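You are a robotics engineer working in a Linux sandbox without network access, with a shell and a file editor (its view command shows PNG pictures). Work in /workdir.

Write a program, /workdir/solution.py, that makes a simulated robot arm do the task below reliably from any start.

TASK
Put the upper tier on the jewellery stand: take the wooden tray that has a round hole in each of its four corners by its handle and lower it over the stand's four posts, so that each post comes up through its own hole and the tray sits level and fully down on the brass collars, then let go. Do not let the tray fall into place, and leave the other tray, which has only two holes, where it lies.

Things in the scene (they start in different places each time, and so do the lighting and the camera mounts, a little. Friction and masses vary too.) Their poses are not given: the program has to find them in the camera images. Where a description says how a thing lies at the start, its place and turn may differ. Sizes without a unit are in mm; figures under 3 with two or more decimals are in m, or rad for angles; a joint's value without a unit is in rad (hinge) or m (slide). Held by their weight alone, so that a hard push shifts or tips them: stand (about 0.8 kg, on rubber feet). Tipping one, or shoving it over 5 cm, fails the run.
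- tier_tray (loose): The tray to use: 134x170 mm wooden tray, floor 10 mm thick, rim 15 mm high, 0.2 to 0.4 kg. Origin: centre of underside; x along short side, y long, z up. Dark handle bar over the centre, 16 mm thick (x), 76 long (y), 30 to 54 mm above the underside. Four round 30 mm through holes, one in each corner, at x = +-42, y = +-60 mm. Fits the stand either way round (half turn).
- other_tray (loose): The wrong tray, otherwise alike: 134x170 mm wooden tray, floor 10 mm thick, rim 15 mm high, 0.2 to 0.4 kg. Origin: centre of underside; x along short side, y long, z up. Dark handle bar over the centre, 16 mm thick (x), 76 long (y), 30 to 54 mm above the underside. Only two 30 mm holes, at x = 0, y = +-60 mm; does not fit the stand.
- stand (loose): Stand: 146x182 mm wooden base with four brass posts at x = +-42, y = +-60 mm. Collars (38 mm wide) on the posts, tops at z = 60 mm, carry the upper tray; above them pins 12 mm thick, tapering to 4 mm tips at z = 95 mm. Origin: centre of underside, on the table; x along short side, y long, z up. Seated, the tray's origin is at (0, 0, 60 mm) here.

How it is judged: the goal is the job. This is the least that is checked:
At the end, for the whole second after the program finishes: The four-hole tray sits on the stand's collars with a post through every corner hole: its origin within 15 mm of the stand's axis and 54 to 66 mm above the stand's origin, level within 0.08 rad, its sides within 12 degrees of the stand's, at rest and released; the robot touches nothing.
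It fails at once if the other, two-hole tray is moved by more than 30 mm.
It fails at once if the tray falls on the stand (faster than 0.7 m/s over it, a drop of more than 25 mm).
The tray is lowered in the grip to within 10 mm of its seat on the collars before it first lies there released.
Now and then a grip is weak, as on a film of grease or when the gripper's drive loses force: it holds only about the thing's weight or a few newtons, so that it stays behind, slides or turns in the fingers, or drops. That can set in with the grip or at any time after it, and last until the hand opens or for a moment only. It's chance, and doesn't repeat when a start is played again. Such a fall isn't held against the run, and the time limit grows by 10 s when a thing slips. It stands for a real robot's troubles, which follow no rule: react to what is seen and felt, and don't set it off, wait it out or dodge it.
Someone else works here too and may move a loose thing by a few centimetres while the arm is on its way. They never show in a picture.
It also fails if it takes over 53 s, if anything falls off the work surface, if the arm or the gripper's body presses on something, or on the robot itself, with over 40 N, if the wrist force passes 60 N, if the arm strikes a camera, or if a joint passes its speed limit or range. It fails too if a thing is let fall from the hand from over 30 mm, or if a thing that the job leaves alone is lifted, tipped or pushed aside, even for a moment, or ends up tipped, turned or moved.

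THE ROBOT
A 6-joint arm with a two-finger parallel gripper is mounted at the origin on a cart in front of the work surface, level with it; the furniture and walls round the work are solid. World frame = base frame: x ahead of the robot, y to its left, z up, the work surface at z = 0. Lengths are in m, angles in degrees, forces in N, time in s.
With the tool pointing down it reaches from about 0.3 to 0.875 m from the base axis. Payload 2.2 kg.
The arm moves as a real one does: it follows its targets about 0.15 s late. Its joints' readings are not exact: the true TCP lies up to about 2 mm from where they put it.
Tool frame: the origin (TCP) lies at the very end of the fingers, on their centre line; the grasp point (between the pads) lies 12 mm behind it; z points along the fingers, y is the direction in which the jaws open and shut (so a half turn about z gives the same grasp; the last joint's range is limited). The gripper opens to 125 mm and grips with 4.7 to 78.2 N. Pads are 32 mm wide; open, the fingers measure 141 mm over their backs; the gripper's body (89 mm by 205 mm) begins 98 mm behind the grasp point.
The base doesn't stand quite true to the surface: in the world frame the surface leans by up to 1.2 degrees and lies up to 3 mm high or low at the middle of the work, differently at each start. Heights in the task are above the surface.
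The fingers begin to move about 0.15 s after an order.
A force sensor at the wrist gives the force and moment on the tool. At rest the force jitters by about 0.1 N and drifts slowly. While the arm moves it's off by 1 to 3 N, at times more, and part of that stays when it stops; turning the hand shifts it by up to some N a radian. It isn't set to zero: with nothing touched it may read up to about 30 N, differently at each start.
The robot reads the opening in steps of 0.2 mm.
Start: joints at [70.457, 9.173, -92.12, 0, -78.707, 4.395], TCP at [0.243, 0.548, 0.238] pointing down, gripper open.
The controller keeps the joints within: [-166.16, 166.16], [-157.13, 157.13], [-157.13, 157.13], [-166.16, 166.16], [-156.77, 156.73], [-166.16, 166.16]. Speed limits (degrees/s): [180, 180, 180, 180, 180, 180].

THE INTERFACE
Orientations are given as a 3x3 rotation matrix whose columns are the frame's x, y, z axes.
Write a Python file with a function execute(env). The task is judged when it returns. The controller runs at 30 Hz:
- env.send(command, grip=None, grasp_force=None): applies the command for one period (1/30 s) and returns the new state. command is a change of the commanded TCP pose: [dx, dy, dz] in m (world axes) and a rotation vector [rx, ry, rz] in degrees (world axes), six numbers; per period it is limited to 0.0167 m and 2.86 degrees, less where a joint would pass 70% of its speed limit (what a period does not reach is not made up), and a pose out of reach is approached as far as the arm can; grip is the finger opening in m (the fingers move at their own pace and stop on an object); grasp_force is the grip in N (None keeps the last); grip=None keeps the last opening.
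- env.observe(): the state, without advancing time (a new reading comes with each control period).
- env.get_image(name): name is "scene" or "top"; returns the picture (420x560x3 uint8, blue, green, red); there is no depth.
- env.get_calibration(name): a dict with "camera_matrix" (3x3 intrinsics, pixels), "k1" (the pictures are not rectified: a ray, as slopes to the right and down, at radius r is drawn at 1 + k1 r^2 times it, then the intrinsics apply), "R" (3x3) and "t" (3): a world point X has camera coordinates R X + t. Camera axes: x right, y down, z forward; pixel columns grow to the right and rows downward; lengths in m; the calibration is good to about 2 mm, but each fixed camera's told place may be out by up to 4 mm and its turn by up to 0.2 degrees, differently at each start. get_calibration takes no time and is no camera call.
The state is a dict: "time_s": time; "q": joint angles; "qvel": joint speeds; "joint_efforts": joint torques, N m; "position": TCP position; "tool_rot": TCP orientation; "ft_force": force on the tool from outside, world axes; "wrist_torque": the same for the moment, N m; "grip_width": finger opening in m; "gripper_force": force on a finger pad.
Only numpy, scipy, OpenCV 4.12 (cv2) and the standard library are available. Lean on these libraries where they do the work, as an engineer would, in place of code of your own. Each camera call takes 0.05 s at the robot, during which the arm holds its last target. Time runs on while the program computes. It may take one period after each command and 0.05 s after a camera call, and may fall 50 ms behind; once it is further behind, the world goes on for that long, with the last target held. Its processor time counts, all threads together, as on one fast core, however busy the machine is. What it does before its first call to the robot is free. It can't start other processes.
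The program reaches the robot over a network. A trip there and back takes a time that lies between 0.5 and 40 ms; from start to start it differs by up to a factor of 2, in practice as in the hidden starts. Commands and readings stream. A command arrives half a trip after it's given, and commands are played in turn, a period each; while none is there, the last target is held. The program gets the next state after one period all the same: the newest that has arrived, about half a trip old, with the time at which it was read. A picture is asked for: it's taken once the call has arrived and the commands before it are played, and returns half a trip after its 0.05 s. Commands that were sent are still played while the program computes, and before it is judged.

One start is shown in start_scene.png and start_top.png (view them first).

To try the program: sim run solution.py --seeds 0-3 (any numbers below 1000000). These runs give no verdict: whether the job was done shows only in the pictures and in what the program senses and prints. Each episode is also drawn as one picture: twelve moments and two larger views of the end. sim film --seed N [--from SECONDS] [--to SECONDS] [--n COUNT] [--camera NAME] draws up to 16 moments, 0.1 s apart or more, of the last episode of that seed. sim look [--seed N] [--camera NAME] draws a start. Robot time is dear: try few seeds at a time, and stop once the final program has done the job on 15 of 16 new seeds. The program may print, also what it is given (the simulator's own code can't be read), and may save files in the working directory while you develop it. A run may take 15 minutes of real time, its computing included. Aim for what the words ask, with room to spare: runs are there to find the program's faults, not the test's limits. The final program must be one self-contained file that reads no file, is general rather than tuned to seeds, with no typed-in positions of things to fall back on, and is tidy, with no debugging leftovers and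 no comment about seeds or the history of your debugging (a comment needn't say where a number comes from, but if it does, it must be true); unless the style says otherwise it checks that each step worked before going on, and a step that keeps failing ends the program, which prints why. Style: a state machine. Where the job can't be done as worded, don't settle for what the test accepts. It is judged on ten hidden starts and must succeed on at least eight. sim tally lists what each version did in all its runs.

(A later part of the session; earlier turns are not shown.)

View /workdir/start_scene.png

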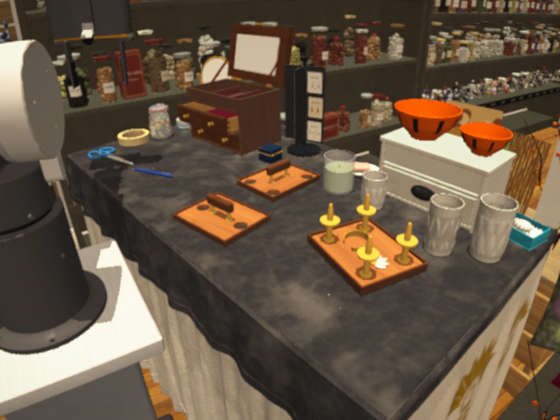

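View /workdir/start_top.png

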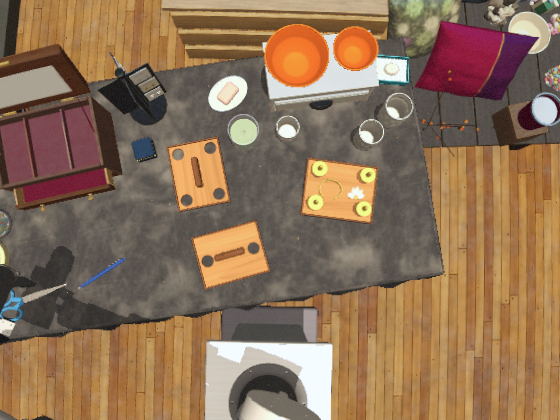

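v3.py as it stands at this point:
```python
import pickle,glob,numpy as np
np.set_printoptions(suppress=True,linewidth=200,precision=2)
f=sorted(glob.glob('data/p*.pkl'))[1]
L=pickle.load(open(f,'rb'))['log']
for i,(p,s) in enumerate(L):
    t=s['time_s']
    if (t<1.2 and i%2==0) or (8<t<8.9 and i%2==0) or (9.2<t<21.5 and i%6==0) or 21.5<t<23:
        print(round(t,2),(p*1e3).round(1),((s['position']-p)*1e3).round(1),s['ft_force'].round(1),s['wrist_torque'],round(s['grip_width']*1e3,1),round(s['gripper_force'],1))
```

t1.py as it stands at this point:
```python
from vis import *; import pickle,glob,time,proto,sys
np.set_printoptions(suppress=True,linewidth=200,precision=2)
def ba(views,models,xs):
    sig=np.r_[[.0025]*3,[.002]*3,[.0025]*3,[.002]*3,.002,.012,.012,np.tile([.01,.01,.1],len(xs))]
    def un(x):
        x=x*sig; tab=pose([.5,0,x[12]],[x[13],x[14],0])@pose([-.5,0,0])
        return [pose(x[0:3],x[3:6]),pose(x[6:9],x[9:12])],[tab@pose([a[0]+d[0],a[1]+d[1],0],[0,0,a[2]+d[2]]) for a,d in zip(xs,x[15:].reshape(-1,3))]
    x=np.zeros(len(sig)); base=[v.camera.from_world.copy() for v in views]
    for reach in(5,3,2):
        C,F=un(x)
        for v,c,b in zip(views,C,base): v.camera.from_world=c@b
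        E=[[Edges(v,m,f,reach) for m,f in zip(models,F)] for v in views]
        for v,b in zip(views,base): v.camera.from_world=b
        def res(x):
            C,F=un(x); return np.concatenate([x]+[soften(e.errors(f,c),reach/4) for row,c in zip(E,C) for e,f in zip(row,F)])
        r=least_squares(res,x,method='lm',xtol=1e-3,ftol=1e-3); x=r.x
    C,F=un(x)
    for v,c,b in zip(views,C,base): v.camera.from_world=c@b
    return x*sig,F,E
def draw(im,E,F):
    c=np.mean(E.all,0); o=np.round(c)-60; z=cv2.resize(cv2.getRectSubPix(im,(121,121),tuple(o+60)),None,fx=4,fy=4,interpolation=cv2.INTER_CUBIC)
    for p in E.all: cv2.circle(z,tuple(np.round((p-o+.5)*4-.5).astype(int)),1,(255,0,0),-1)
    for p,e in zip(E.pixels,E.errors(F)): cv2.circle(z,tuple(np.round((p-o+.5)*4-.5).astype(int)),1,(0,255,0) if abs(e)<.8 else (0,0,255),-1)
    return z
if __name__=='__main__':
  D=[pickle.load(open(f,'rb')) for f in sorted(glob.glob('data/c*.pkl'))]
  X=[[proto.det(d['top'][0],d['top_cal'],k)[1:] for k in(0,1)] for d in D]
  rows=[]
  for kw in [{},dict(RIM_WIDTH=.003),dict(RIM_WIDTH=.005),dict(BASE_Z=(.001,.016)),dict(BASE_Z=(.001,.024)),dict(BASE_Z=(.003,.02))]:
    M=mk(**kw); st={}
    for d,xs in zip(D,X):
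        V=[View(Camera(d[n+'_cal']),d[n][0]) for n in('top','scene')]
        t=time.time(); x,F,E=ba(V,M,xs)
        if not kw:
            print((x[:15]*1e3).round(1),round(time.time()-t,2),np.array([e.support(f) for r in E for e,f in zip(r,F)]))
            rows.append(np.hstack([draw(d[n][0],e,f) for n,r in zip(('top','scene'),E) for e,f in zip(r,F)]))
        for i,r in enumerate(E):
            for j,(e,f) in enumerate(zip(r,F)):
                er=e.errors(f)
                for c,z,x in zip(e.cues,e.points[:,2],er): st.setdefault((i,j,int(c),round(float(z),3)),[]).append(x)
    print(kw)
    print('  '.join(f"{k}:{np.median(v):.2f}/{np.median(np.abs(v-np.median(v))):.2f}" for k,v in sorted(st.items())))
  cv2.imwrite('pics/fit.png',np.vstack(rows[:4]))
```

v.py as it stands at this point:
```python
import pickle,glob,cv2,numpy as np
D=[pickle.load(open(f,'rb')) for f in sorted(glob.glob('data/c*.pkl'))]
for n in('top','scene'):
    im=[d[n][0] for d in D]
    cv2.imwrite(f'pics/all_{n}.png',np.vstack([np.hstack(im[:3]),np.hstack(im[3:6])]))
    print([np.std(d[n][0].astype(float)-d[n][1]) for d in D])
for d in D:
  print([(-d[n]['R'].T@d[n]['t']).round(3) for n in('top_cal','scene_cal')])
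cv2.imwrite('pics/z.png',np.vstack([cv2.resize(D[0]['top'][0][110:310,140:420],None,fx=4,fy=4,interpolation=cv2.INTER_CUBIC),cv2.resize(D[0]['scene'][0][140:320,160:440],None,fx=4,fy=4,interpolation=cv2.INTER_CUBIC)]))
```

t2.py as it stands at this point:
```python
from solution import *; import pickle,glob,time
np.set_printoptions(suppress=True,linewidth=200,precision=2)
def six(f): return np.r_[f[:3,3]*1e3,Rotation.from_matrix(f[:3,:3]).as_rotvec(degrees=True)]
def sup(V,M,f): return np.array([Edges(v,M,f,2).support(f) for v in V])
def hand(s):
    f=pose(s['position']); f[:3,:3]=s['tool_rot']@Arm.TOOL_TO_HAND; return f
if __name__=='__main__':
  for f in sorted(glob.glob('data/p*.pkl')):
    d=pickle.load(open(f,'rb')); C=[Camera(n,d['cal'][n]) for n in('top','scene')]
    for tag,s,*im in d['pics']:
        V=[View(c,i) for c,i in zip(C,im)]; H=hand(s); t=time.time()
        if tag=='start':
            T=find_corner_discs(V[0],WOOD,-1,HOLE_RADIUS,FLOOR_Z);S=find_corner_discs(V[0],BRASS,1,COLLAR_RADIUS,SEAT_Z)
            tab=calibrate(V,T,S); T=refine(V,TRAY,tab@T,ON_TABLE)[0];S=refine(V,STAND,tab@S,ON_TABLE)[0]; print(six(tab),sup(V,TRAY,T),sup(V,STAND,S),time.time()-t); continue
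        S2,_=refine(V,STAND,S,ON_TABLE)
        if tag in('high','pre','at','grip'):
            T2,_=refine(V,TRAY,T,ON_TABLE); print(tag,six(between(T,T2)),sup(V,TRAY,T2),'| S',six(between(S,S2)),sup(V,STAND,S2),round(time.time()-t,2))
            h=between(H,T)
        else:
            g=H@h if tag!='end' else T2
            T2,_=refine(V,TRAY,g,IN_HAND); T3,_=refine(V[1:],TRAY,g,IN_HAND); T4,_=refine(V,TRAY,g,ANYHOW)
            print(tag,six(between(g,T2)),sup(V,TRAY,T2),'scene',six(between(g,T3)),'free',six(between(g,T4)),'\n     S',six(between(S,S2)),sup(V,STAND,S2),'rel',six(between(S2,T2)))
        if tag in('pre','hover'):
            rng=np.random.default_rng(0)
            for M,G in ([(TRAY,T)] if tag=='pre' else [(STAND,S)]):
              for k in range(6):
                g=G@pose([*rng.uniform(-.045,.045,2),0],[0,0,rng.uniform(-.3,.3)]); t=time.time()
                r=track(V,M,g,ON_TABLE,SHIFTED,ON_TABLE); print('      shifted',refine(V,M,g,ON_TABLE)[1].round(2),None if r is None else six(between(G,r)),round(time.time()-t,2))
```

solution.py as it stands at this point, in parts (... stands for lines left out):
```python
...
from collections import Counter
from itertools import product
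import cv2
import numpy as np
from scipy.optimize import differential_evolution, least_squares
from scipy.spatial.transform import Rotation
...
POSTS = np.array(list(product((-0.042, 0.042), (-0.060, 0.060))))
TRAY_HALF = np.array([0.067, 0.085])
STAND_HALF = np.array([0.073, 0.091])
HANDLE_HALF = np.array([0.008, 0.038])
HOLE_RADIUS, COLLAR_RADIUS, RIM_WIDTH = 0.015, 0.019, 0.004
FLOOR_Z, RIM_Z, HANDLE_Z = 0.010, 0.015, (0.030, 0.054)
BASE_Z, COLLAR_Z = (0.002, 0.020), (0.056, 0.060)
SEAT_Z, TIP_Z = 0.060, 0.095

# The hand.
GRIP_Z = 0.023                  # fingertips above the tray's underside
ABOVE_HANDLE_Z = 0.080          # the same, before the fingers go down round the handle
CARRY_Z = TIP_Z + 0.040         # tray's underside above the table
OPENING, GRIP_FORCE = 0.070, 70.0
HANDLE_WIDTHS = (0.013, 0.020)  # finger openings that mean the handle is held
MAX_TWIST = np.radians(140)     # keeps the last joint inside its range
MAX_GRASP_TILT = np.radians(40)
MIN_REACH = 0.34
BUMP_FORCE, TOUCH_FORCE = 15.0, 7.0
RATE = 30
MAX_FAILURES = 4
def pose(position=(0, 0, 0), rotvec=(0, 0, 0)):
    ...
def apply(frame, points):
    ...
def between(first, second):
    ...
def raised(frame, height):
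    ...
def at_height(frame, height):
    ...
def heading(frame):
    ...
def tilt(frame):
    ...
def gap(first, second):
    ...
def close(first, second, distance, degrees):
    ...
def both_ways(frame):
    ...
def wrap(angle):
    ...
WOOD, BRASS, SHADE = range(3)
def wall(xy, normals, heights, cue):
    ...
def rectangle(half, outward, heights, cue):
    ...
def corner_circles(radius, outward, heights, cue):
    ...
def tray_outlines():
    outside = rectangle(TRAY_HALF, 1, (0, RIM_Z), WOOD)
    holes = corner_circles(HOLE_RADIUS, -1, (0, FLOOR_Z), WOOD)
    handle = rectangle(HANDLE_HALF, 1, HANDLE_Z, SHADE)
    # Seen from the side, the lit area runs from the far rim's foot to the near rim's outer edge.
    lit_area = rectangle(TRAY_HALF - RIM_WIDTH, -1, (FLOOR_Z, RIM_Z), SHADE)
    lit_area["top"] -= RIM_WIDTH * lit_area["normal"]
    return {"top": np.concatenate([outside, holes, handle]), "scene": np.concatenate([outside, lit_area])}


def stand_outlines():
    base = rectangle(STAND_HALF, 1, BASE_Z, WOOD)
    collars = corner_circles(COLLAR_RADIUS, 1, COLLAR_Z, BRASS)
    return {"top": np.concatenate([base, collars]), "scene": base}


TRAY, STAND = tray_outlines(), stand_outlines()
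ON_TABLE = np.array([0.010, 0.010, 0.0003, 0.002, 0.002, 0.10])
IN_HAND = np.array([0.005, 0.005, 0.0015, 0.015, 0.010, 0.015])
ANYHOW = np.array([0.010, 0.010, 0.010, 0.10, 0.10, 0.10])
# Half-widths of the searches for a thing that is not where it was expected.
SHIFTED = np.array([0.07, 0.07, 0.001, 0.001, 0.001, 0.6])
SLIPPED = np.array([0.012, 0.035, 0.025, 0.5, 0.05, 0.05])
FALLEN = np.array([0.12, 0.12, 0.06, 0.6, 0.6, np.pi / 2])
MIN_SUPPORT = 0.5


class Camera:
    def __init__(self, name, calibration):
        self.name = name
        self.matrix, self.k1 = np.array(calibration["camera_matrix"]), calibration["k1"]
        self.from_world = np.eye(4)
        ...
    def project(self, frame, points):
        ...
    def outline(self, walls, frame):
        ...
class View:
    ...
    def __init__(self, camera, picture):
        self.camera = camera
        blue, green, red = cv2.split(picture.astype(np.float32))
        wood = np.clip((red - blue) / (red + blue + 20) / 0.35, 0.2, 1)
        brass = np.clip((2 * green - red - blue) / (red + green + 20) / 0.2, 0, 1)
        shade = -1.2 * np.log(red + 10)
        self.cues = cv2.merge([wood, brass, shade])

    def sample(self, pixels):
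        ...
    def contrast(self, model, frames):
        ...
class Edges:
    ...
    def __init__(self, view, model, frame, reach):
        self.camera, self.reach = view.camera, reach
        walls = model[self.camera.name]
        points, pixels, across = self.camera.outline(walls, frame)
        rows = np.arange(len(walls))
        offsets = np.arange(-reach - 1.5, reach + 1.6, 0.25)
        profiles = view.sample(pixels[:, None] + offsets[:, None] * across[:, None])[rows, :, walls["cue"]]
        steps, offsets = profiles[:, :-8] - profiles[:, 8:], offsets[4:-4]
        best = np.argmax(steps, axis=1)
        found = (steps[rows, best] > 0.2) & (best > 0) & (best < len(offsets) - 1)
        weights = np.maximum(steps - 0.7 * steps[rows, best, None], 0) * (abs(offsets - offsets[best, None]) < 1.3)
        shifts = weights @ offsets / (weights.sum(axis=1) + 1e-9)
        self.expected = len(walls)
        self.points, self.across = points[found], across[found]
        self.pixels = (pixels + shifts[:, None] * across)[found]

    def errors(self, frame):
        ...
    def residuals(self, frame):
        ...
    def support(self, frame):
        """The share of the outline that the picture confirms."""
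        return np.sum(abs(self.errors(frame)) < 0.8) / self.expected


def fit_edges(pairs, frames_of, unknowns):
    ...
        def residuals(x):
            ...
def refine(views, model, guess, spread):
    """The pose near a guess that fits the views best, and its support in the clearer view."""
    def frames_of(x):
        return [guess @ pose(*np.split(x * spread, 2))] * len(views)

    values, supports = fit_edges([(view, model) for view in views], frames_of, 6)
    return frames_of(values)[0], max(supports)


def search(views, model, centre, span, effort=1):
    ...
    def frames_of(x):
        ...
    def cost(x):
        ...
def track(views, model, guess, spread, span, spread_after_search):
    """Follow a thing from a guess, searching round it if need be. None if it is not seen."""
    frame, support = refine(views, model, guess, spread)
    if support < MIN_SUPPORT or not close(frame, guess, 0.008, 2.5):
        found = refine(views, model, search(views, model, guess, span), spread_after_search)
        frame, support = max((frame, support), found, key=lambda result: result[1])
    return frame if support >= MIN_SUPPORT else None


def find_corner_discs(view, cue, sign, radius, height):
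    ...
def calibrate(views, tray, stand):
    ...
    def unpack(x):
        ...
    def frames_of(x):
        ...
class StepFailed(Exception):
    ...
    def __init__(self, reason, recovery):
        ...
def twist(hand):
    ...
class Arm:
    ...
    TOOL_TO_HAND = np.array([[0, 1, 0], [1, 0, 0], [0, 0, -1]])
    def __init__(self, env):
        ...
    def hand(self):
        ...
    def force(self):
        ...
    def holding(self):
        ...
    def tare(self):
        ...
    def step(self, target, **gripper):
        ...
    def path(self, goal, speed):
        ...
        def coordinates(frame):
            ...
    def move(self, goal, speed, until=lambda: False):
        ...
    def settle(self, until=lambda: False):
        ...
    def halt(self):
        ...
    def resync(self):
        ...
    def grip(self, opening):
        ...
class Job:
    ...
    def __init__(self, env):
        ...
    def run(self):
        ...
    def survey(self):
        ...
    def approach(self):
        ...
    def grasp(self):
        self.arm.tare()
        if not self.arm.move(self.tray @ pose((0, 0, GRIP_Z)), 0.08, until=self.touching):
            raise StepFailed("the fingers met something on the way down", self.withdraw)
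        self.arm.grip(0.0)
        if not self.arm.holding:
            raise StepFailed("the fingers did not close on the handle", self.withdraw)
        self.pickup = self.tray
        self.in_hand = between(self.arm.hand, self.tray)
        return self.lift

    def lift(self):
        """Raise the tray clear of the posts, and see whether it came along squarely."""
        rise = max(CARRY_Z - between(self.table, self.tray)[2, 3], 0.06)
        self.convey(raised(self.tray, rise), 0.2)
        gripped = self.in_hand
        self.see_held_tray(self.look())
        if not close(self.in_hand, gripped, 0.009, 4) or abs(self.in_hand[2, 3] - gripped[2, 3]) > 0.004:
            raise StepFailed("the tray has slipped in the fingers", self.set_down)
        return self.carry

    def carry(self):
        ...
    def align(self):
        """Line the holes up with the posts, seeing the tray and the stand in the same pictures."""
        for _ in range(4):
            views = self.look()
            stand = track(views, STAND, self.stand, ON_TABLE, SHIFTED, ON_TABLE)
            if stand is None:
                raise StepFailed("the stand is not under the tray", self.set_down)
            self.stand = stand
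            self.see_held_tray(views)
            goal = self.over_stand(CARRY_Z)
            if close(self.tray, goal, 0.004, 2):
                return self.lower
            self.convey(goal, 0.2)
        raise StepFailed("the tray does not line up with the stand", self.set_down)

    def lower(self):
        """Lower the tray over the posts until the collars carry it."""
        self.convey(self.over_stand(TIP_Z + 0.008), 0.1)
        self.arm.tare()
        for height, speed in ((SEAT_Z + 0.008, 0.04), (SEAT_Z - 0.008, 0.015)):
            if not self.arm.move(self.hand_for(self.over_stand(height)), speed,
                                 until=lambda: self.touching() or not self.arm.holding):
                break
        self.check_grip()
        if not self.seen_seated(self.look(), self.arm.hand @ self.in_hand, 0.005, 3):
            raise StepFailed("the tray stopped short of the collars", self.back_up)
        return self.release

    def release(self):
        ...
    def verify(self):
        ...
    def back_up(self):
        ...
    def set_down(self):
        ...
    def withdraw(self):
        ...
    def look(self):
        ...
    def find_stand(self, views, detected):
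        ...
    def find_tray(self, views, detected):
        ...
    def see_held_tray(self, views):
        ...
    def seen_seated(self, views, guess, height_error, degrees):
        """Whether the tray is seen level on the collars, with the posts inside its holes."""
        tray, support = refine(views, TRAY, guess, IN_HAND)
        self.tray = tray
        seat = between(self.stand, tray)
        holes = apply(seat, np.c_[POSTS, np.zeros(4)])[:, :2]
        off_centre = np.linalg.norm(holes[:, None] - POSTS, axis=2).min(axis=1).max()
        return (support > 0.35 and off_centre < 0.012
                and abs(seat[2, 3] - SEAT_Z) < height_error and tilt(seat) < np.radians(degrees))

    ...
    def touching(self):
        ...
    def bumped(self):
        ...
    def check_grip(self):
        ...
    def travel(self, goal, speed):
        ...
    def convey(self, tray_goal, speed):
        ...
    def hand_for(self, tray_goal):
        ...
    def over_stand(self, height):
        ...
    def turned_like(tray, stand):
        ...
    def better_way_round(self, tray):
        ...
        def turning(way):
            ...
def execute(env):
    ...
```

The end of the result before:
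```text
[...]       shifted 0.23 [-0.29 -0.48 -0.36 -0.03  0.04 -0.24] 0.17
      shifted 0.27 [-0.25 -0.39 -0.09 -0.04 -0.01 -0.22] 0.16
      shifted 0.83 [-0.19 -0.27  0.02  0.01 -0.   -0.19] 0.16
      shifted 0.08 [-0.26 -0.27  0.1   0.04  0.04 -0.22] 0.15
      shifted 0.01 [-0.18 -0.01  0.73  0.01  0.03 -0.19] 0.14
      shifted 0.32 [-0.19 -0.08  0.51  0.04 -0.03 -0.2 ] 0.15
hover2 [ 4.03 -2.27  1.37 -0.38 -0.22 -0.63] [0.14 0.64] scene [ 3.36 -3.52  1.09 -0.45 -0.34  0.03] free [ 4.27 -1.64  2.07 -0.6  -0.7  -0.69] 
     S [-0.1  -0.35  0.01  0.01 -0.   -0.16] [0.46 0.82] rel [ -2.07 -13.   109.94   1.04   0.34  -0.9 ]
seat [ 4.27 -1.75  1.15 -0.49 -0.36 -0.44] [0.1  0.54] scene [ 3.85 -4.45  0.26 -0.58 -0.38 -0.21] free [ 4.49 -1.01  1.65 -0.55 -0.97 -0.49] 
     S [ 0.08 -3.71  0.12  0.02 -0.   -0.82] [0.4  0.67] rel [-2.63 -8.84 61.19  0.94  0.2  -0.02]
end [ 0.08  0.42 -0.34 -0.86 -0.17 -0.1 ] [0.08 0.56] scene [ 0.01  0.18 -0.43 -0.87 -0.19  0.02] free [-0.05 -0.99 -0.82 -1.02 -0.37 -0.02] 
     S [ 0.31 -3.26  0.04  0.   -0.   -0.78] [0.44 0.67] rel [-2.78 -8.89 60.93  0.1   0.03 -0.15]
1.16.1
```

```bash
cd /workdir; cat > draw.py <<'E'
from solution import *
def draw(im,v,M,F,half=60,k=4):
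    E=Edges(v,M,F,2); _,al,_=v.camera.outline(M[v.camera.name],F)
    o=np.round(al.mean(0))-half; z=cv2.resize(cv2.getRectSubPix(im,(2*half,2*half),tuple(o+half-.5)),None,fx=k,fy=k,interpolation=cv2.INTER_CUBIC)
    for p in al: cv2.circle(z,tuple(np.round((p-o+.5)*k-.5).astype(int)),1,(255,0,0),-1)
    for p,e in zip(E.pixels,E.errors(F)): cv2.circle(z,tuple(np.round((p-o+.5)*k-.5).astype(int)),1,(0,255,0) if abs(e)<.8 else (0,0,255),-1)
    return z
E
cat > t3.py <<'E'
from t2 import *; from draw import draw
rows=[]
for f in sorted(glob.glob('data/p*.pkl')):
    d=pickle.load(open(f,'rb')); C=[Camera(n,d['cal'][n]) for n in('top','scene')]; r=[]
    for tag,s,*im in d['pics']:
        V=[View(c,i) for c,i in zip(C,im)]; H=hand(s)
        if tag=='start':
            T=find_corner_discs(V[0],WOOD,-1,HOLE_RADIUS,FLOOR_Z);S=find_corner_discs(V[0],BRASS,1,COLLAR_RADIUS,SEAT_Z)
            tab=calibrate(V,T,S); T=refine(V,TRAY,tab@T,ON_TABLE)[0]
        if tag=='grip': h=between(H,refine(V,TRAY,T,ON_TABLE)[0])
        if tag in('hover','hover2'):
            T2,_=refine(V,TRAY,H@h,IN_HAND); print(six(between(H@h,T2))); r+=[draw(i,v,TRAY,T2,48,5) for i,v in zip(im,V)]
    rows.append(np.hstack(r))
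cv2.imwrite('pics/fit.png',np.vstack(rows))
E
python3 t3.py
```

View /workdir/pics/fit.png

```text
[-3.64 -0.86  2.54 -0.15 -0.14 -0.46]
[-4.08 -3.38  1.9  -0.34  0.07 -0.41]
[-3.81 -3.32  1.21 -0.23 -0.37 -0.29]
[-3.31 -2.39  1.31 -0.37 -0.22 -0.19]
```

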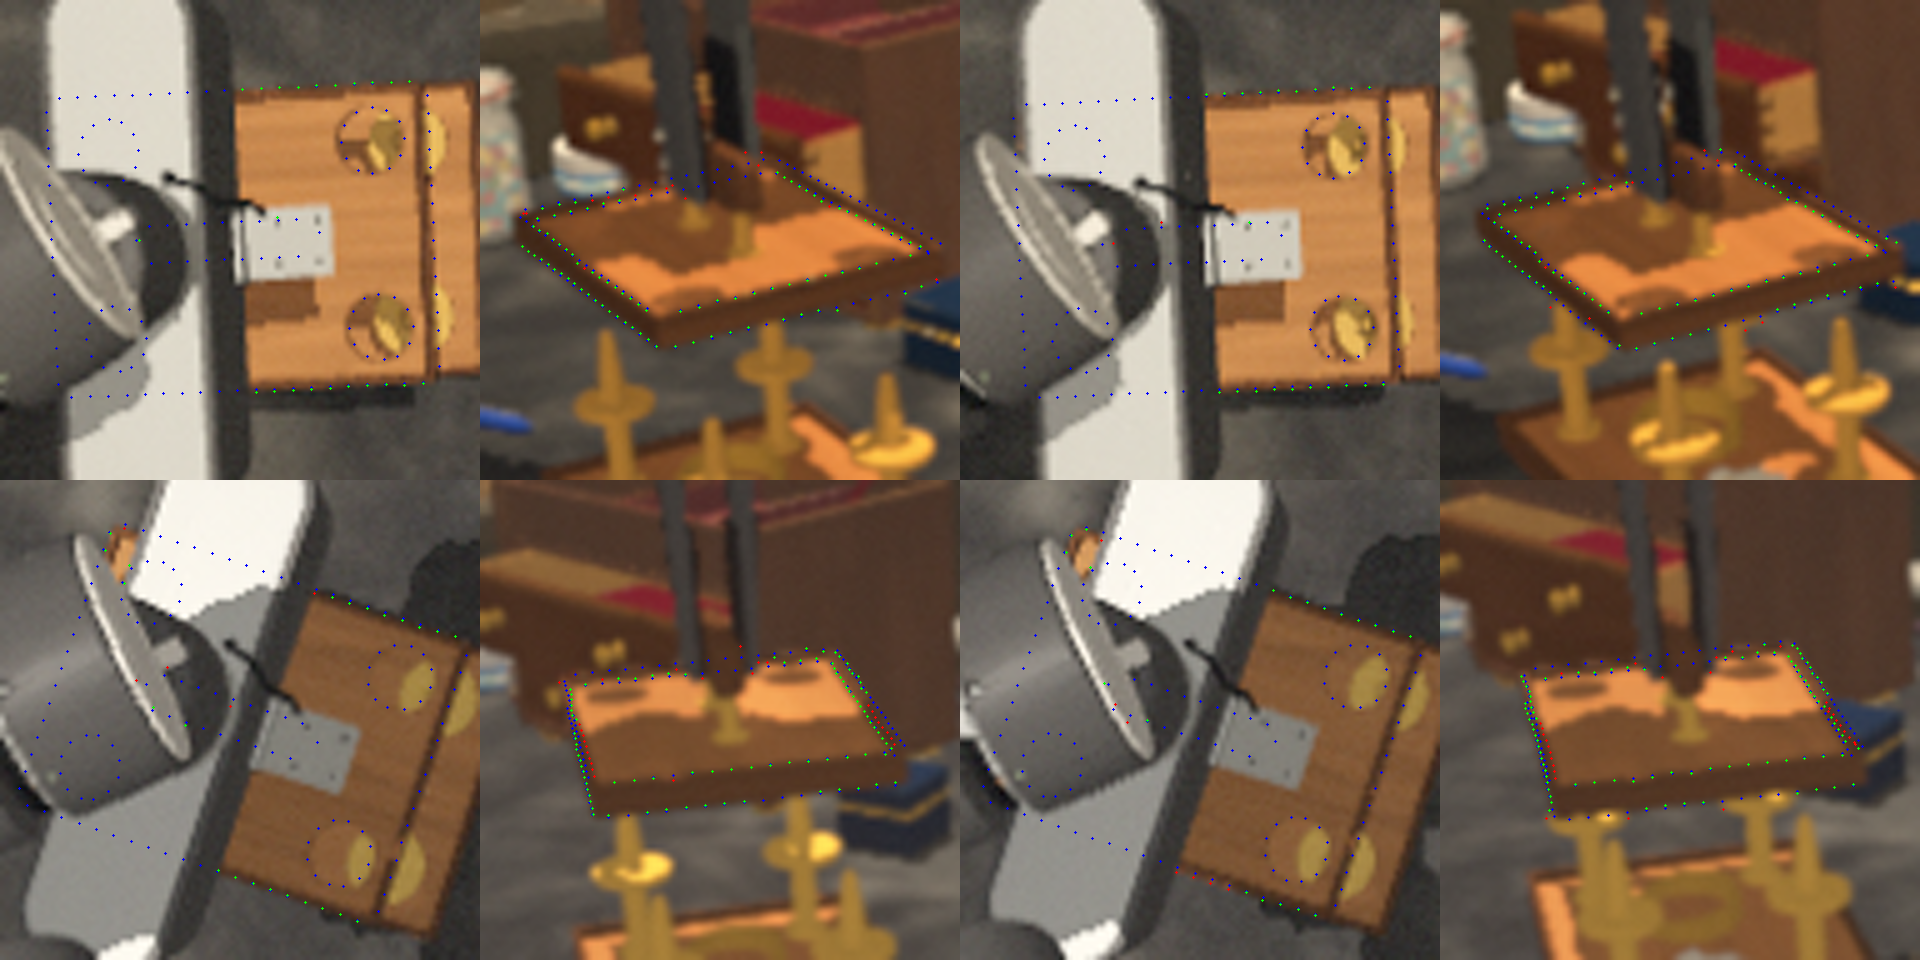

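```bash
cd /workdir; python3 - <<'E'
s=open('solution.py').read()
a=s.index("    # Seen from the side, the lit area"); b=s.index("def stand_outlines")
s=s[:a]+'''    rim = rectangle(TRAY_HALF - RIM_WIDTH, -1, (FLOOR_Z, RIM_Z), SHADE)
    return {"top": np.concatenate([outside, rim, holes, handle]), "scene": np.concatenate([outside, rim])}


'''+s[b:]
s=s.replace('''        shade = -1.2 * np.log(red + 10)
''','''        shade = np.clip(np.log((cv2.dilate(red, np.ones((7, 7))) + 10) / (red + 10)) / 0.45, 0.15, 1)
''')
open('solution.py','w').write(s)
E
cat > t4.py <<'E'
from t2 import *
st={}
for f in sorted(glob.glob('data/c*.pkl')):
    d=pickle.load(open(f,'rb')); V=[View(Camera(n,d[n+'_cal']),d[n][0]) for n in('top','scene')]
    T=find_corner_discs(V[0],WOOD,-1,HOLE_RADIUS,FLOOR_Z);S=find_corner_discs(V[0],BRASS,1,COLLAR_RADIUS,SEAT_Z)
    tab=calibrate(V,T,S); T=refine(V,TRAY,tab@T,ON_TABLE)[0]; print(six(tab),sup(V,TRAY,T))
    for v in V:
        e=Edges(v,TRAY,T,2)
        for p,x in zip(e.points,e.errors(T)): st.setdefault((v.camera.name,round(float(p[2]),3),'out' if abs(p[0])>.066 or abs(p[1])>.084 else 'rim' if abs(p[0])>.062 or abs(p[1])>.08 else 'in'),[]).append(x)
for k,v in sorted(st.items()): print(k,len(v),np.percentile(v,[16,50,84]))
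E
python3 t4.py; python3 t3.py;  python3 t2.py | grep -v shifted
```

```text
[ 0.   -0.01  2.88  0.84  0.19  0.  ] [0.99 0.92]
[ 0.04  0.02 -7.56  0.31 -0.72  0.  ] [0.93 0.66]
[ 0.01  0.04 -4.07  0.92 -0.3   0.  ] [0.98 0.86]
[ 0.03 -0.01  4.76  0.23  0.73  0.  ] [0.99 0.99]
[ 0.02  0.01  5.93 -0.19  0.51  0.  ] [0.95 0.66]
[ 0.02 -0.04  3.52  0.82  0.35  0.  ] [1.  0.7]
('scene', 0.0, 'out') 207 [0.13 0.32 0.59]
('scene', 0.01, 'rim') 178 [-0.33 -0.12  0.04]
('scene', 0.015, 'out') 212 [-0.26 -0.08  0.08]
('scene', 0.015, 'rim') 186 [0.38 0.75 1.37]
('top', 0.0, 'in') 150 [-0.43 -0.24 -0.08]
('top', 0.0, 'out') 132 [0.02 0.19 0.36]
('top', 0.01, 'in') 138 [-0.61 -0.45 -0.32]
('top', 0.01, 'rim') 267 [-0.2   0.11  0.45]
('top', 0.015, 'out') 300 [-0.19 -0.07  0.04]
('top', 0.015, 'rim') 140 [0.05 0.37 0.51]
('top', 0.03, 'in') 58 [-1.41 -0.22  0.25]
('top', 0.054, 'in') 62 [0.12 0.3  0.49]
[-2.67 -1.86  2.01  0.22 -0.07 -0.07]
[-2.5  -1.82  1.98 -0.03  0.19 -0.09]
[-2.52 -1.29  0.79 -0.48 -0.11 -0.09]
[-2.18 -1.37  0.57 -0.68  0.04 -0.1 ]
[ 0.03 -0.01  4.75  0.24  0.72  0.  ] [0.99 0.99] [1.   0.85] 0.23951935768127441
high [-0.08 -0.11  0.    0.   -0.01  0.06] [0.55 0.96] | S [-0.02  0.    0.    0.    0.02 -0.01] [1.   0.85] 0.03
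pre [-0.08 -0.16 -0.   -0.   -0.01  0.09] [0.33 0.93] | S [-0.02 -0.04 -0.    0.    0.02  0.02] [1.   0.85] 0.03
at [-0.19 -0.11  0.02  0.   -0.01  0.01] [0.24 0.84] | S [-0.02 -0.01  0.    0.    0.02 -0.01] [1.   0.85] 0.04
grip [ 9.68 -0.65 -0.01  0.   -0.   -0.6 ] [0.27 0.81] | S [-0.01 -0.01  0.    0.    0.02  0.01] [1.   0.85] 0.04
lift [ 9.51 -0.69  0.14  0.01 -0.17 -0.39] [0.27 0.79] scene [ 9.4  -0.74  0.22  0.05 -0.19 -0.41] free [ 9.61 -0.78  0.04 -0.04 -0.29 -0.43] 
     S [-0.   -0.03  0.    0.    0.02 -0.  ] [1.   0.85] rel [   4.11 -507.73   31.79    0.19   -0.13   94.74]
lift2 [ 9.25 -0.76  0.68  0.32 -0.09 -0.21] [0.3  0.58] scene [ 9.9  -1.78 -0.04  0.22 -0.2  -0.28] free [ 9.25 -0.76  0.73  0.37 -0.11 -0.22] 
     S [-0.03  0.    0.    0.    0.02 -0.  ] [1.   0.85] rel [   2.78 -507.56  137.17    0.38    0.21   94.93]
hover [ 7.03 -2.47  2.02  0.2  -0.08 -0.51] [0.28 0.54] scene [ 4.62 -6.12  0.62  0.06 -0.   -0.39] free [ 7.   -2.4   2.27  0.2  -0.14 -0.68] 
     S [-0.15 -0.1  -0.05 -0.02  0.01  0.04] [0.41 0.85] rel [  -1.6     7.51  136.51    0.52   -1.86 -179.41]
hover2 [ 7.16 -2.43  1.94 -0.02  0.16 -0.54] [0.28 0.55] scene [ 5.46 -6.36  0.67 -0.05  0.27 -0.5 ] free [ 7.12 -2.35  2.26 -0.05  0.38 -0.77] 
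     S [-0.23 -0.09 -0.02 -0.02  0.01  0.07] [0.45 0.85] rel [  -1.3     7.53  111.46    0.91   -1.49 -179.46]
seat [ 7.6  -2.89  1.83 -0.5   0.14 -0.41] [0.18 0.59] scene [ 6.25 -5.44  0.7  -0.62  0.18 -0.25] free [ 7.84 -2.84  2.24 -0.68  0.24 -0.43] 
     S [-0.11 -0.09 -0.03 -0.01  0.    0.15] [0.41 0.67] rel [  -0.23    8.27   59.94    0.94   -0.71 -179.33]
end [-0.05  0.03 -0.43 -0.34 -0.14 -0.19] [0.21 0.61] scene [ 0.09  0.25 -0.34 -0.35 -0.12 -0.17] free [-0.14 -0.07 -0.49 -0.4  -0.26 -0.28] 
     S [ 0.02 -0.15 -0.05 -0.01  0.    0.01] [0.47 0.67] rel [  -0.32    8.3    59.52    0.73   -0.18 -179.39]
[ 0.   -0.01  2.86  0.84  0.18  0.  ] [0.99 0.92] [1.   0.82] 0.2422013282775879
high [ 0.17 -0.03  0.01  0.02  0.01 -0.02] [0.08 0.82] | S [ 0.01 -0.02  0.02  0.02 -0.    0.01] [0.94 0.82] 0.04
pre [ 0.12  0.15 -0.05  0.01 -0.   -0.02] [0.16 0.82] | S [-0.   -0.03  0.04  0.02 -0.    0.02] [0.95 0.82] 0.04
at [ 0.07  0.01  0.01  0.02 -0.01 -0.19] [0.25 0.78] | S [-0.01 -0.01  0.04  0.02 -0.    0.04] [0.98 0.82] 0.04
grip [ 6.99 -0.21 -0.01  0.01 -0.   -0.59] [0.24 0.79] | S [-0.02 -0.02  0.04  0.02 -0.    0.02] [0.98 0.82] 0.04
lift [ 7.5  -0.12  0.02  0.11  0.15 -0.67] [0.22 0.76] scene [ 7.06 -0.22  0.17  0.11  0.24 -0.32] free [ 7.76 -0.1  -0.06  0.1   0.15 -0.92] 
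     S [-0.01 -0.01  0.03  0.02 -0.    0.02] [0.96 0.79] rel [-103.84  237.2    31.74    0.27   -0.17 -149.14]
lift2 [ 7.57  0.29  0.59 -0.23  0.48 -0.25] [0.19 0.57] scene [ 7.92  0.97  0.25 -0.24  0.47  0.1 ] free [ 7.5   0.22  0.56 -0.19  0.85 -0.37] 
     S [ 0.03 -0.01  0.04  0.02 -0.    0.03] [0.94 0.77] rel [-102.79  235.49  137.1     0.59    0.36 -148.74]
hover [ 4.44 -1.4   0.74 -0.42 -0.1  -0.57] [0.27 0.59] scene [ 4.22 -3.26  0.51 -0.56 -0.02 -0.39] free [ 4.45 -1.48  0.87 -0.55 -0.34 -0.69] 
     S [-0.23 -0.38  0.01  0.02 -0.   -0.19] [0.48 0.79] rel [ -1.56 -13.04 133.78   1.18   0.3   -0.83]
hover2 [ 4.8  -1.53  0.61 -0.68  0.05 -0.58] [0.27 0.67] scene [ 4.76 -2.26  0.51 -0.79  0.03 -0.58] free [ 4.39 -1.56 -0.65 -0.05  0.89 -0.93] 
     S [-0.1  -0.41  0.01  0.02 -0.   -0.15] [0.46 0.82] rel [ -1.61 -12.97 108.83   0.9    0.47  -0.88]
seat [ 4.88 -1.29  0.64 -0.85 -0.24 -0.35] [0.22 0.65] scene [ 4.94 -2.41  0.37 -0.92 -0.13 -0.37] free [ 4.98 -1.3   0.81 -1.   -0.66 -0.36] 
     S [ 0.09 -3.75  0.11  0.02 -0.   -0.8 ] [0.4  0.67] rel [-2.31 -9.06 60.32  0.74  0.18  0.05]
end [ 0.06  0.81 -0.27 -0.87 -0.06  0.02] [0.21 0.68] scene [ 0.37  1.48 -0.02 -0.85  0.   -0.18] free [ 0.06  0.75 -0.3  -1.02 -0.14  0.06] 
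     S [ 0.3  -3.32  0.05  0.01 -0.   -0.77] [0.44 0.67] rel [-2.46 -8.69 60.11 -0.11  0.12  0.05]
```

```bash
cd /workdir; python3 - <<'E'
s=open('solution.py').read()
def rep(a,b):
    global s
    assert s.count(a)==1,a
    s=s.replace(a,b)
rep('''    return {"top": np.concatenate([outside, rim, holes, handle]), "scene": np.concatenate([outside, rim])}
''','''    # Seen from the side, the near rim's thin top blurs into the floor up to its middle.
    side_rim = rim.copy()
    side_rim["top"] -= RIM_WIDTH / 2 * rim["normal"]
    return {"top": np.concatenate([outside, rim, holes, handle]), "scene": np.concatenate([outside, side_rim])}
''')
rep('''        self.expected = len(walls)
''','''        directions = np.argmax(abs(walls["normal"]), axis=1)
        self.expected, self.directions = np.bincount(directions), directions[found]
''')
rep('''        """The share of the outline that the picture confirms."""
        return np.sum(abs(self.errors(frame)) < 0.8) / self.expected
''','''        """The shares of the outline that the picture confirms, for walls facing along x and along y."""
        return np.bincount(self.directions, abs(self.errors(frame)) < 0.9, minlength=2) / self.expected
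''')
rep('''    """The pose near a guess that fits the views best, and its support in the clearer view."""
''','''    """The pose near a guess that fits the views best, and its support in the less certain direction."""
''')
rep("frames_of(values)[0], max(supports)","frames_of(values)[0], np.max(supports, axis=0).min()")
rep("MIN_SUPPORT = 0.5\n","# Shares of an outline that must be confirmed: at least, and to need no search.\nMIN_SUPPORT, GOOD_SUPPORT = 0.35, 0.55\n")
rep('''    if support < MIN_SUPPORT or not close(frame, guess, 0.008, 2.5):
        found = refine(views, model, search(views, model, guess, span), spread_after_search)
        frame, support = max((frame, support), found, key=lambda result: result[1])
''','''    if support < GOOD_SUPPORT or not close(frame, guess, 0.010, 2.5):
        found, its_support = refine(views, model, search(views, model, guess, span), spread_after_search)
        if its_support > support + 0.05:
            frame, support = found, its_support
''')
rep('''        self.pickup = self.tray
        self.in_hand = between(self.arm.hand, self.tray)
''','''        # Closing has centred the tray between the fingers.
        self.pickup = self.tray
        self.in_hand = between(self.arm.hand, self.tray)
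        self.see_held_tray(self.look())
        self.pickup = self.tray
''')
rep('''        if not close(self.in_hand, gripped, 0.009, 4) or abs(self.in_hand[2, 3] - gripped[2, 3]) > 0.004:
''','''        if not close(self.in_hand, gripped, 0.006, 4):
''')
rep('''        for _ in range(4):
            views''','''        for _ in range(5):
            views''')
rep('''            goal = self.over_stand(CARRY_Z)
            if close(self.tray, goal, 0.004, 2):
                return self.lower
            self.convey(goal, 0.2)
''','''            if close(self.tray, self.over_stand(ENTRY_Z), 0.003, 1.5):
                return self.lower
            nearly_there = close(self.tray, self.over_stand(between(stand, self.tray)[2, 3]), 0.012, 4)
            self.convey(self.over_stand(ENTRY_Z if nearly_there else CARRY_Z), 0.15)
''')
rep('''        self.convey(self.over_stand(TIP_Z + 0.008), 0.1)
''','')
rep('''OPENING, GRIP''','''ENTRY_Z = TIP_Z + 0.012         # the same, for the last look before the posts enter the holes
OPENING, GRIP''')
rep("support > 0.35 and off","support > MIN_SUPPORT and off")
open('solution.py','w').write(s)
E
sed -i 's/support(f) for v in V\])/support(f) for v in V]).ravel()/' t2.py; python3 t4.py; python3 t2.py | cut -c1-150
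cat > harness.txt <<'E'

# ---- development harness
import pickle as _pk, time as _tm
_DROP=@DROP@
def _six(f): return np.r_[f[:3,3]*1e3,Rotation.from_matrix(f[:3,:3]).as_rotvec(degrees=True)].round(1).tolist()
class _Env:
    def __init__(s,e): s.e=e; s.log=[]; s.pics=[]; s.state=''; s.n=0; s.drop=0
    def send(s,c,**k):
        s.n+=1
        if _DROP and s.state==_DROP[0] and not s.drop and _DROP[1](s):
            s.drop=1; k=dict(grip=.035); print('INJECT drop',s.log[-1][1]['time_s'])
        r=s.e.send(c,**k); s.log.append((s.state,r)); return r
    def get_image(s,n):
        im=s.e.get_image(n); s.pics.append((s.state,n,s.e.observe(),im)); return im
    def __getattr__(s,n): return getattr(s.e,n)
_refine=refine; _fits=[]
def execute(env):
    global refine
    E=_Env(env); job=Job(E); E.job=job; sups=[]
    def refine(v,m,g,sp):
        r=_refine(v,m,g,sp); sups.append(('T' if m is TRAY else 'S')+'%.2f'%r[1]); _fits.append((len(E.pics),m is TRAY,g,r)); return r
    def wrapf(n):
        f=getattr(job,n)
        def w():
            E.state=n; E.n=0; i=len(E.log); sups.clear()
            try: return f()
            finally:
                L=[r for _,r in E.log[i:]]; x=''
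                if n in('grasp','lift','align'): x='in_hand %s'%(None if job.in_hand is None else _six(job.in_hand))
                if n in('lower','verify'): x='seat %s F %s'%(_six(between(job.turned_like(job.tray,job.stand),job.tray)),job.arm.force.round(1))
                if n=='lower' and L: x+=' Fxy max %.1f'%max(np.hypot(*(r['ft_force']-L[0]['ft_force'])[:2]) for r in L)
                if n=='survey' and job.tray is not None: x='T %s S %s'%(_six(job.tray),_six(job.stand))
                if n in('lift','carry','align','lower') and L and min(r['gripper_force'] for r in L)<60: x+=' WEAK'
                print('  %.1f'%job.arm.state['time_s'],n,' '.join(sups),x)
        w.__name__=n; setattr(job,n,w)
    for n in 'survey approach grasp lift carry align lower release verify back_up set_down withdraw'.split(): wrapf(n)
    try: job.run()
    finally:
        fn='/workdir/data/r%d.pkl'%(_tm.time()*1000); print(fn)
        _pk.dump(dict(log=E.log,pics=E.pics,fits=_fits,table=job.table,cams=[(c.name,c.from_world) for c in job.cameras],cal={n:env.get_calibration(n) for n in('top','scene')}),open(fn,'wb'))
E
cat > mk.sh <<'E'
python3 - "$1" <<'P'
import sys
open('dev.py','w').write(open('solution.py').read()+open('harness.txt').read().replace('@DROP@',sys.argv[1] or 'None'))
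P
E
```

```text
[ 0.   -0.01  3.58  0.78  0.28  0.  ] [0.98 1.   0.94 0.95]
[ 0.05  0.02 -8.55  0.28 -0.82  0.  ] [0.93 1.   0.96 0.98]
[ 0.01  0.04 -4.14  0.88 -0.31  0.  ] [0.98 1.   0.95 0.79]
[ 0.05 -0.01  5.63  0.25  0.9   0.  ] [0.99 1.   0.99 0.97]
[ 0.02  0.01  5.97 -0.19  0.52  0.  ] [0.93 1.   0.65 0.92]
[ 0.01 -0.04  3.1   0.8   0.31  0.  ] [1.   0.99 0.96 0.66]
('scene', 0.0, 'out') 207 [-0.08  0.19  0.48]
('scene', 0.01, 'rim') 178 [-0.35 -0.16 -0.03]
('scene', 0.015, 'out') 213 [-0.23 -0.05  0.11]
('scene', 0.015, 'rim') 182 [-0.23  0.13  0.47]
('top', 0.0, 'in') 150 [-0.44 -0.25 -0.09]
('top', 0.0, 'out') 132 [0.01 0.18 0.34]
('top', 0.01, 'in') 138 [-0.62 -0.45 -0.32]
('top', 0.01, 'rim') 267 [-0.2   0.11  0.47]
('top', 0.015, 'out') 300 [-0.2  -0.07  0.04]
('top', 0.015, 'rim') 140 [0.04 0.38 0.52]
('top', 0.03, 'in') 58 [-1.43 -0.26  0.23]
('top', 0.054, 'in') 62 [0.12 0.31 0.5 ]
[ 0.05 -0.01  5.55  0.25  0.89  0.  ] [0.99 1.   0.99 0.97] [1.   1.   0.84 0.85] 0.2557079792022705
high [-0.   -0.05 -0.01  0.01  0.03  0.01] [0.47 0.67 0.99 0.95] | S [-0.02  0.    0.02  0.    0.   -0.01] [1.   1.   0.84 0.85] 0.03
pre [ 0.02 -0.09 -0.02  0.    0.03  0.01] [0.36 0.32 0.99 0.89] | S [-0.01 -0.04  0.02  0.01  0.    0.02] [1.   1.   0.84 0.85] 0.03
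      shifted 0.11 [ 0.37 -0.63 -0.79 -0.03 -0.01  0.07] 0.46
      shifted 0.03 [ 0.24 -0.44 -0.54 -0.01  0.07  0.05] 0.21
      shifted 0.19 [ 0.36 -0.61 -0.78 -0.01  0.05  0.07] 0.22
      shifted 0.09 [ 0.38 -0.64 -0.82  0.02  0.    0.09] 0.24
      shifted 0.06 [ 0.35 -0.59 -0.76  0.01  0.05  0.07] 0.24
      shifted 0.1 [ 0.37 -0.62 -0.81  0.01  0.03  0.08] 0.23
at [-0.08 -0.05 -0.    0.01  0.03  0.03] [0.28 0.18 0.85 0.82] | S [-0.01 -0.02  0.02  0.    0.   -0.01] [1.   1.   0.84 0.85] 0.04
grip [ 9.75 -0.52 -0.02  0.01  0.04 -0.48] [0.31 0.24 0.79 0.79] | S [-0.   -0.01  0.02  0.    0.01  0.01] [1.   1.   0.84 0.85] 0.04
lift [ 9.48 -0.56  0.18  0.01  0.08 -0.33] [0.33 0.24 0.78 0.77] scene [ 9.11 -0.14  0.66  0.09  0.05 -0.25] free [ 9.47 -0.52  0.22  0.01  0.17 -0.4 
     S [ 0.   -0.03  0.02  0.    0.01  0.  ] [1.   1.   0.84 0.85] rel [   4.   -507.98   31.81   -0.02    0.13   94.81]
lift2 [ 9.23 -0.55  0.92  0.13  0.04 -0.34] [0.31 0.3  0.69 0.73] scene [ 9.56 -1.06  0.54  0.06 -0.02 -0.39] free [ 9.2  -0.5   0.99  0.13  0.05 -0.3
     S [-0.03  0.    0.02  0.    0.01 -0.  ] [1.   1.   0.84 0.85] rel [   2.35 -507.76  137.39    0.12    0.22   94.81]
hover [ 5.66 -2.06  2.86  0.08 -0.23 -0.68] [0.33 0.23 0.63 0.56] scene [ 3.16 -6.95  1.09 -0.06 -0.02 -0.56] free [ 5.77 -1.95  3.14  0.01 -0.3  -0.7
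     S [-0.19 -0.11 -0.02 -0.02 -0.01  0.06] [0.34 0.5  0.84 0.85] rel [  -1.63    7.44  137.06    0.53   -1.99 -179.6 ]
      shifted 0.14 [-0.19 -0.14 -0.02 -0.04  0.02  0.04] 0.17
      shifted 0.12 [-0.    0.04 -0.4  -0.06 -0.01  0.02] 0.17
      shifted 0.84 [-0.16 -0.07 -0.03 -0.02 -0.01  0.06] 0.14
      shifted 0.18 [-0.13 -0.09 -0.13 -0.04  0.    0.03] 0.16
      shifted 0.06 [-0.17 -0.16 -0.05 -0.07  0.04  0.03] 0.15
      shifted 0.0 [-0.22 -0.18  0.07 -0.04 -0.04  0.04] 0.16
hover2 [ 5.78 -1.96  2.88 -0.04 -0.15 -0.61] [0.33 0.24 0.55 0.63] scene [ 3.43 -7.3   0.96 -0.16  0.06 -0.46] free [ 5.94 -1.84  3.23 -0.12 -0.16 -0.
     S [-0.26 -0.11 -0.01 -0.02 -0.01  0.09] [0.43 0.5  0.84 0.85] rel [  -1.27    7.4   112.13    0.66   -1.79 -179.55]
seat [ 5.98 -2.49  2.65 -0.45 -0.32 -0.6 ] [0.17 0.2  0.74 0.47] scene [ 4.01 -6.77  0.83 -0.59 -0.17 -0.36] free [ 6.48 -2.31  3.23 -0.61 -0.56 -0.52
     S [-0.17 -0.1  -0.03 -0.01 -0.01  0.21] [0.43 0.41 0.7  0.62] rel [   0.2     8.18   60.49    0.47   -1.12 -179.58]
end [ 0.12  0.18 -0.31 -0.33 -0.3  -0.18] [0.22 0.2  0.79 0.47] scene [-0.19  0.01 -0.54 -0.32 -0.29 -0.18] free [ 0.14  0.16 -0.28 -0.39 -0.49 -0.2 ]
     S [-0.01 -0.16 -0.05 -0.01 -0.01  0.06] [0.51 0.45 0.7  0.62] rel [  -0.09    8.06   60.2    -0.     -0.62 -179.61]
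[ 0.   -0.01  3.61  0.78  0.28  0.  ] [0.98 1.   0.94 0.95] [1.   1.   0.84 0.82] 0.23872017860412598
high [ 0.07  0.    0.01  0.    0.01 -0.07] [0.09 0.08 0.79 0.94] | S [ 0.01 -0.01  0.03  0.01 -0.    0.01] [0.96 0.91 0.84 0.82] 0.04
pre [ 0.14  0.1  -0.07  0.    0.   -0.06] [0.09 0.26 0.81 0.89] | S [-0.01 -0.03  0.05  0.01 -0.    0.02] [0.99 0.93 0.84 0.82] 0.04
      shifted 0.14 [ 0.01  0.04  0.03  0.01  0.03 -0.03] 0.2
      shifted 0.03 [ 0.65  0.46 -0.63  0.01  0.01 -0.06] 0.22
      shifted 0.07 [-0.05 -0.02  0.09 -0.03  0.03 -0.06] 0.19
      shifted 0.06 [ 0.2   0.17 -0.17  0.    0.02 -0.04] 0.21
      shifted 0.06 [ 0.47  0.33 -0.45 -0.01  0.01 -0.06] 0.23
      shifted 0.1 [ 0.47  0.33 -0.43  0.04 -0.02 -0.04] 0.19
at [ 0.1   0.01 -0.01  0.   -0.01 -0.14] [0.14 0.4  0.76 0.85] | S [-0.01 -0.    0.05  0.01  0.    0.04] [1.   0.97 0.84 0.82] 0.04
grip [ 7.07 -0.21 -0.01 -0.01  0.   -0.54] [0.15 0.39 0.73 0.87] | S [-0.02 -0.01  0.04  0.01  0.    0.01] [1.   0.97 0.84 0.82] 0.04
lift [ 7.46 -0.11  0.01  0.02  0.18 -0.63] [0.14 0.36 0.73 0.85] scene [ 6.98 -0.3   0.24  0.01  0.28 -0.38] free [ 7.65 -0.13 -0.02 -0.    0.15 -0.85
     S [-0.   -0.01  0.04  0.01  0.    0.02] [0.99 0.95 0.82 0.76] rel [-103.78  237.26   31.77    0.29    0.01 -149.11]
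lift2 [ 7.62  0.23  0.54 -0.15  0.41 -0.26] [0.11 0.32 0.55 0.81] scene [ 8.05  0.7   0.25 -0.12  0.44  0.01] free [ 7.72  0.19  0.5  -0.13  0.59 -0.3
     S [ 0.04 -0.01  0.05  0.01 -0.    0.04] [0.97 0.91 0.75 0.79] rel [-102.71  235.7   137.1     0.55    0.29 -148.76]
hover [ 3.53 -2.12  0.73  0.04 -0.37 -0.75] [0.32 0.2  0.72 0.58] scene [ 3.12 -4.11  0.15 -0.01 -0.35 -0.63] free [ 3.56 -2.23  1.07 -0.1  -1.23 -0.9
     S [-0.21 -0.36  0.02  0.01 -0.   -0.19] [0.46 0.5  0.86 0.82] rel [ -1.87 -12.88 134.     1.51   0.23  -1.01]
      shifted 0.27 [-0.26 -0.48 -0.35  0.04 -0.04 -0.22] 0.18
      shifted 0.01 [-0.16 -0.17  0.59 -0.05 -0.   -0.17] 0.16
      shifted 0.82 [-0.17 -0.3   0.03  0.01 -0.   -0.18] 0.16
      shifted 0.06 [-0.26 -0.52 -0.38 -0.04  0.01 -0.22] 0.15
      shifted 0.02 [-0.2  -0.19  0.39  0.03  0.02 -0.19] 0.15
      shifted 0.0 [-0.21 -0.4  -0.06 -0.02 -0.05 -0.19] 0.14
hover2 [ 3.85 -2.21  0.56 -0.21 -0.22 -0.72] [0.3  0.23 0.78 0.58] scene [ 3.49 -3.44  0.24 -0.3  -0.25 -0.49] free [ 3.87 -2.24  0.69 -0.26 -0.74 -0.
     S [-0.09 -0.39  0.01  0.01 -0.   -0.16] [0.43 0.5  0.86 0.82] rel [ -1.97 -12.81 109.02   1.24   0.39  -1.02]
seat [ 4.16 -1.98  0.88 -0.55 -0.47 -0.43] [0.23 0.22 0.68 0.56] scene [ 3.9  -4.53  0.1  -0.64 -0.38 -0.37] free [ 4.31 -1.95  1.1  -0.64 -1.26 -0.45
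     S [ 0.11 -3.74  0.11  0.02 -0.   -0.8 ] [0.37 0.45 0.77 0.53] rel [-2.52 -8.95 60.79  0.91  0.14 -0.03]
end [ 0.05  0.91 -0.21 -0.8  -0.2   0.01] [0.24 0.17 0.67 0.6 ] scene [-0.    0.27 -0.44 -0.81 -0.17 -0.02] free [ 0.06  0.86 -0.21 -0.94 -0.51  0.05]
     S [ 0.33 -3.29  0.04  0.   -0.   -0.76] [0.44 0.43 0.77 0.53] rel [-2.68 -8.52 60.66  0.12 -0.06 -0.07]
```

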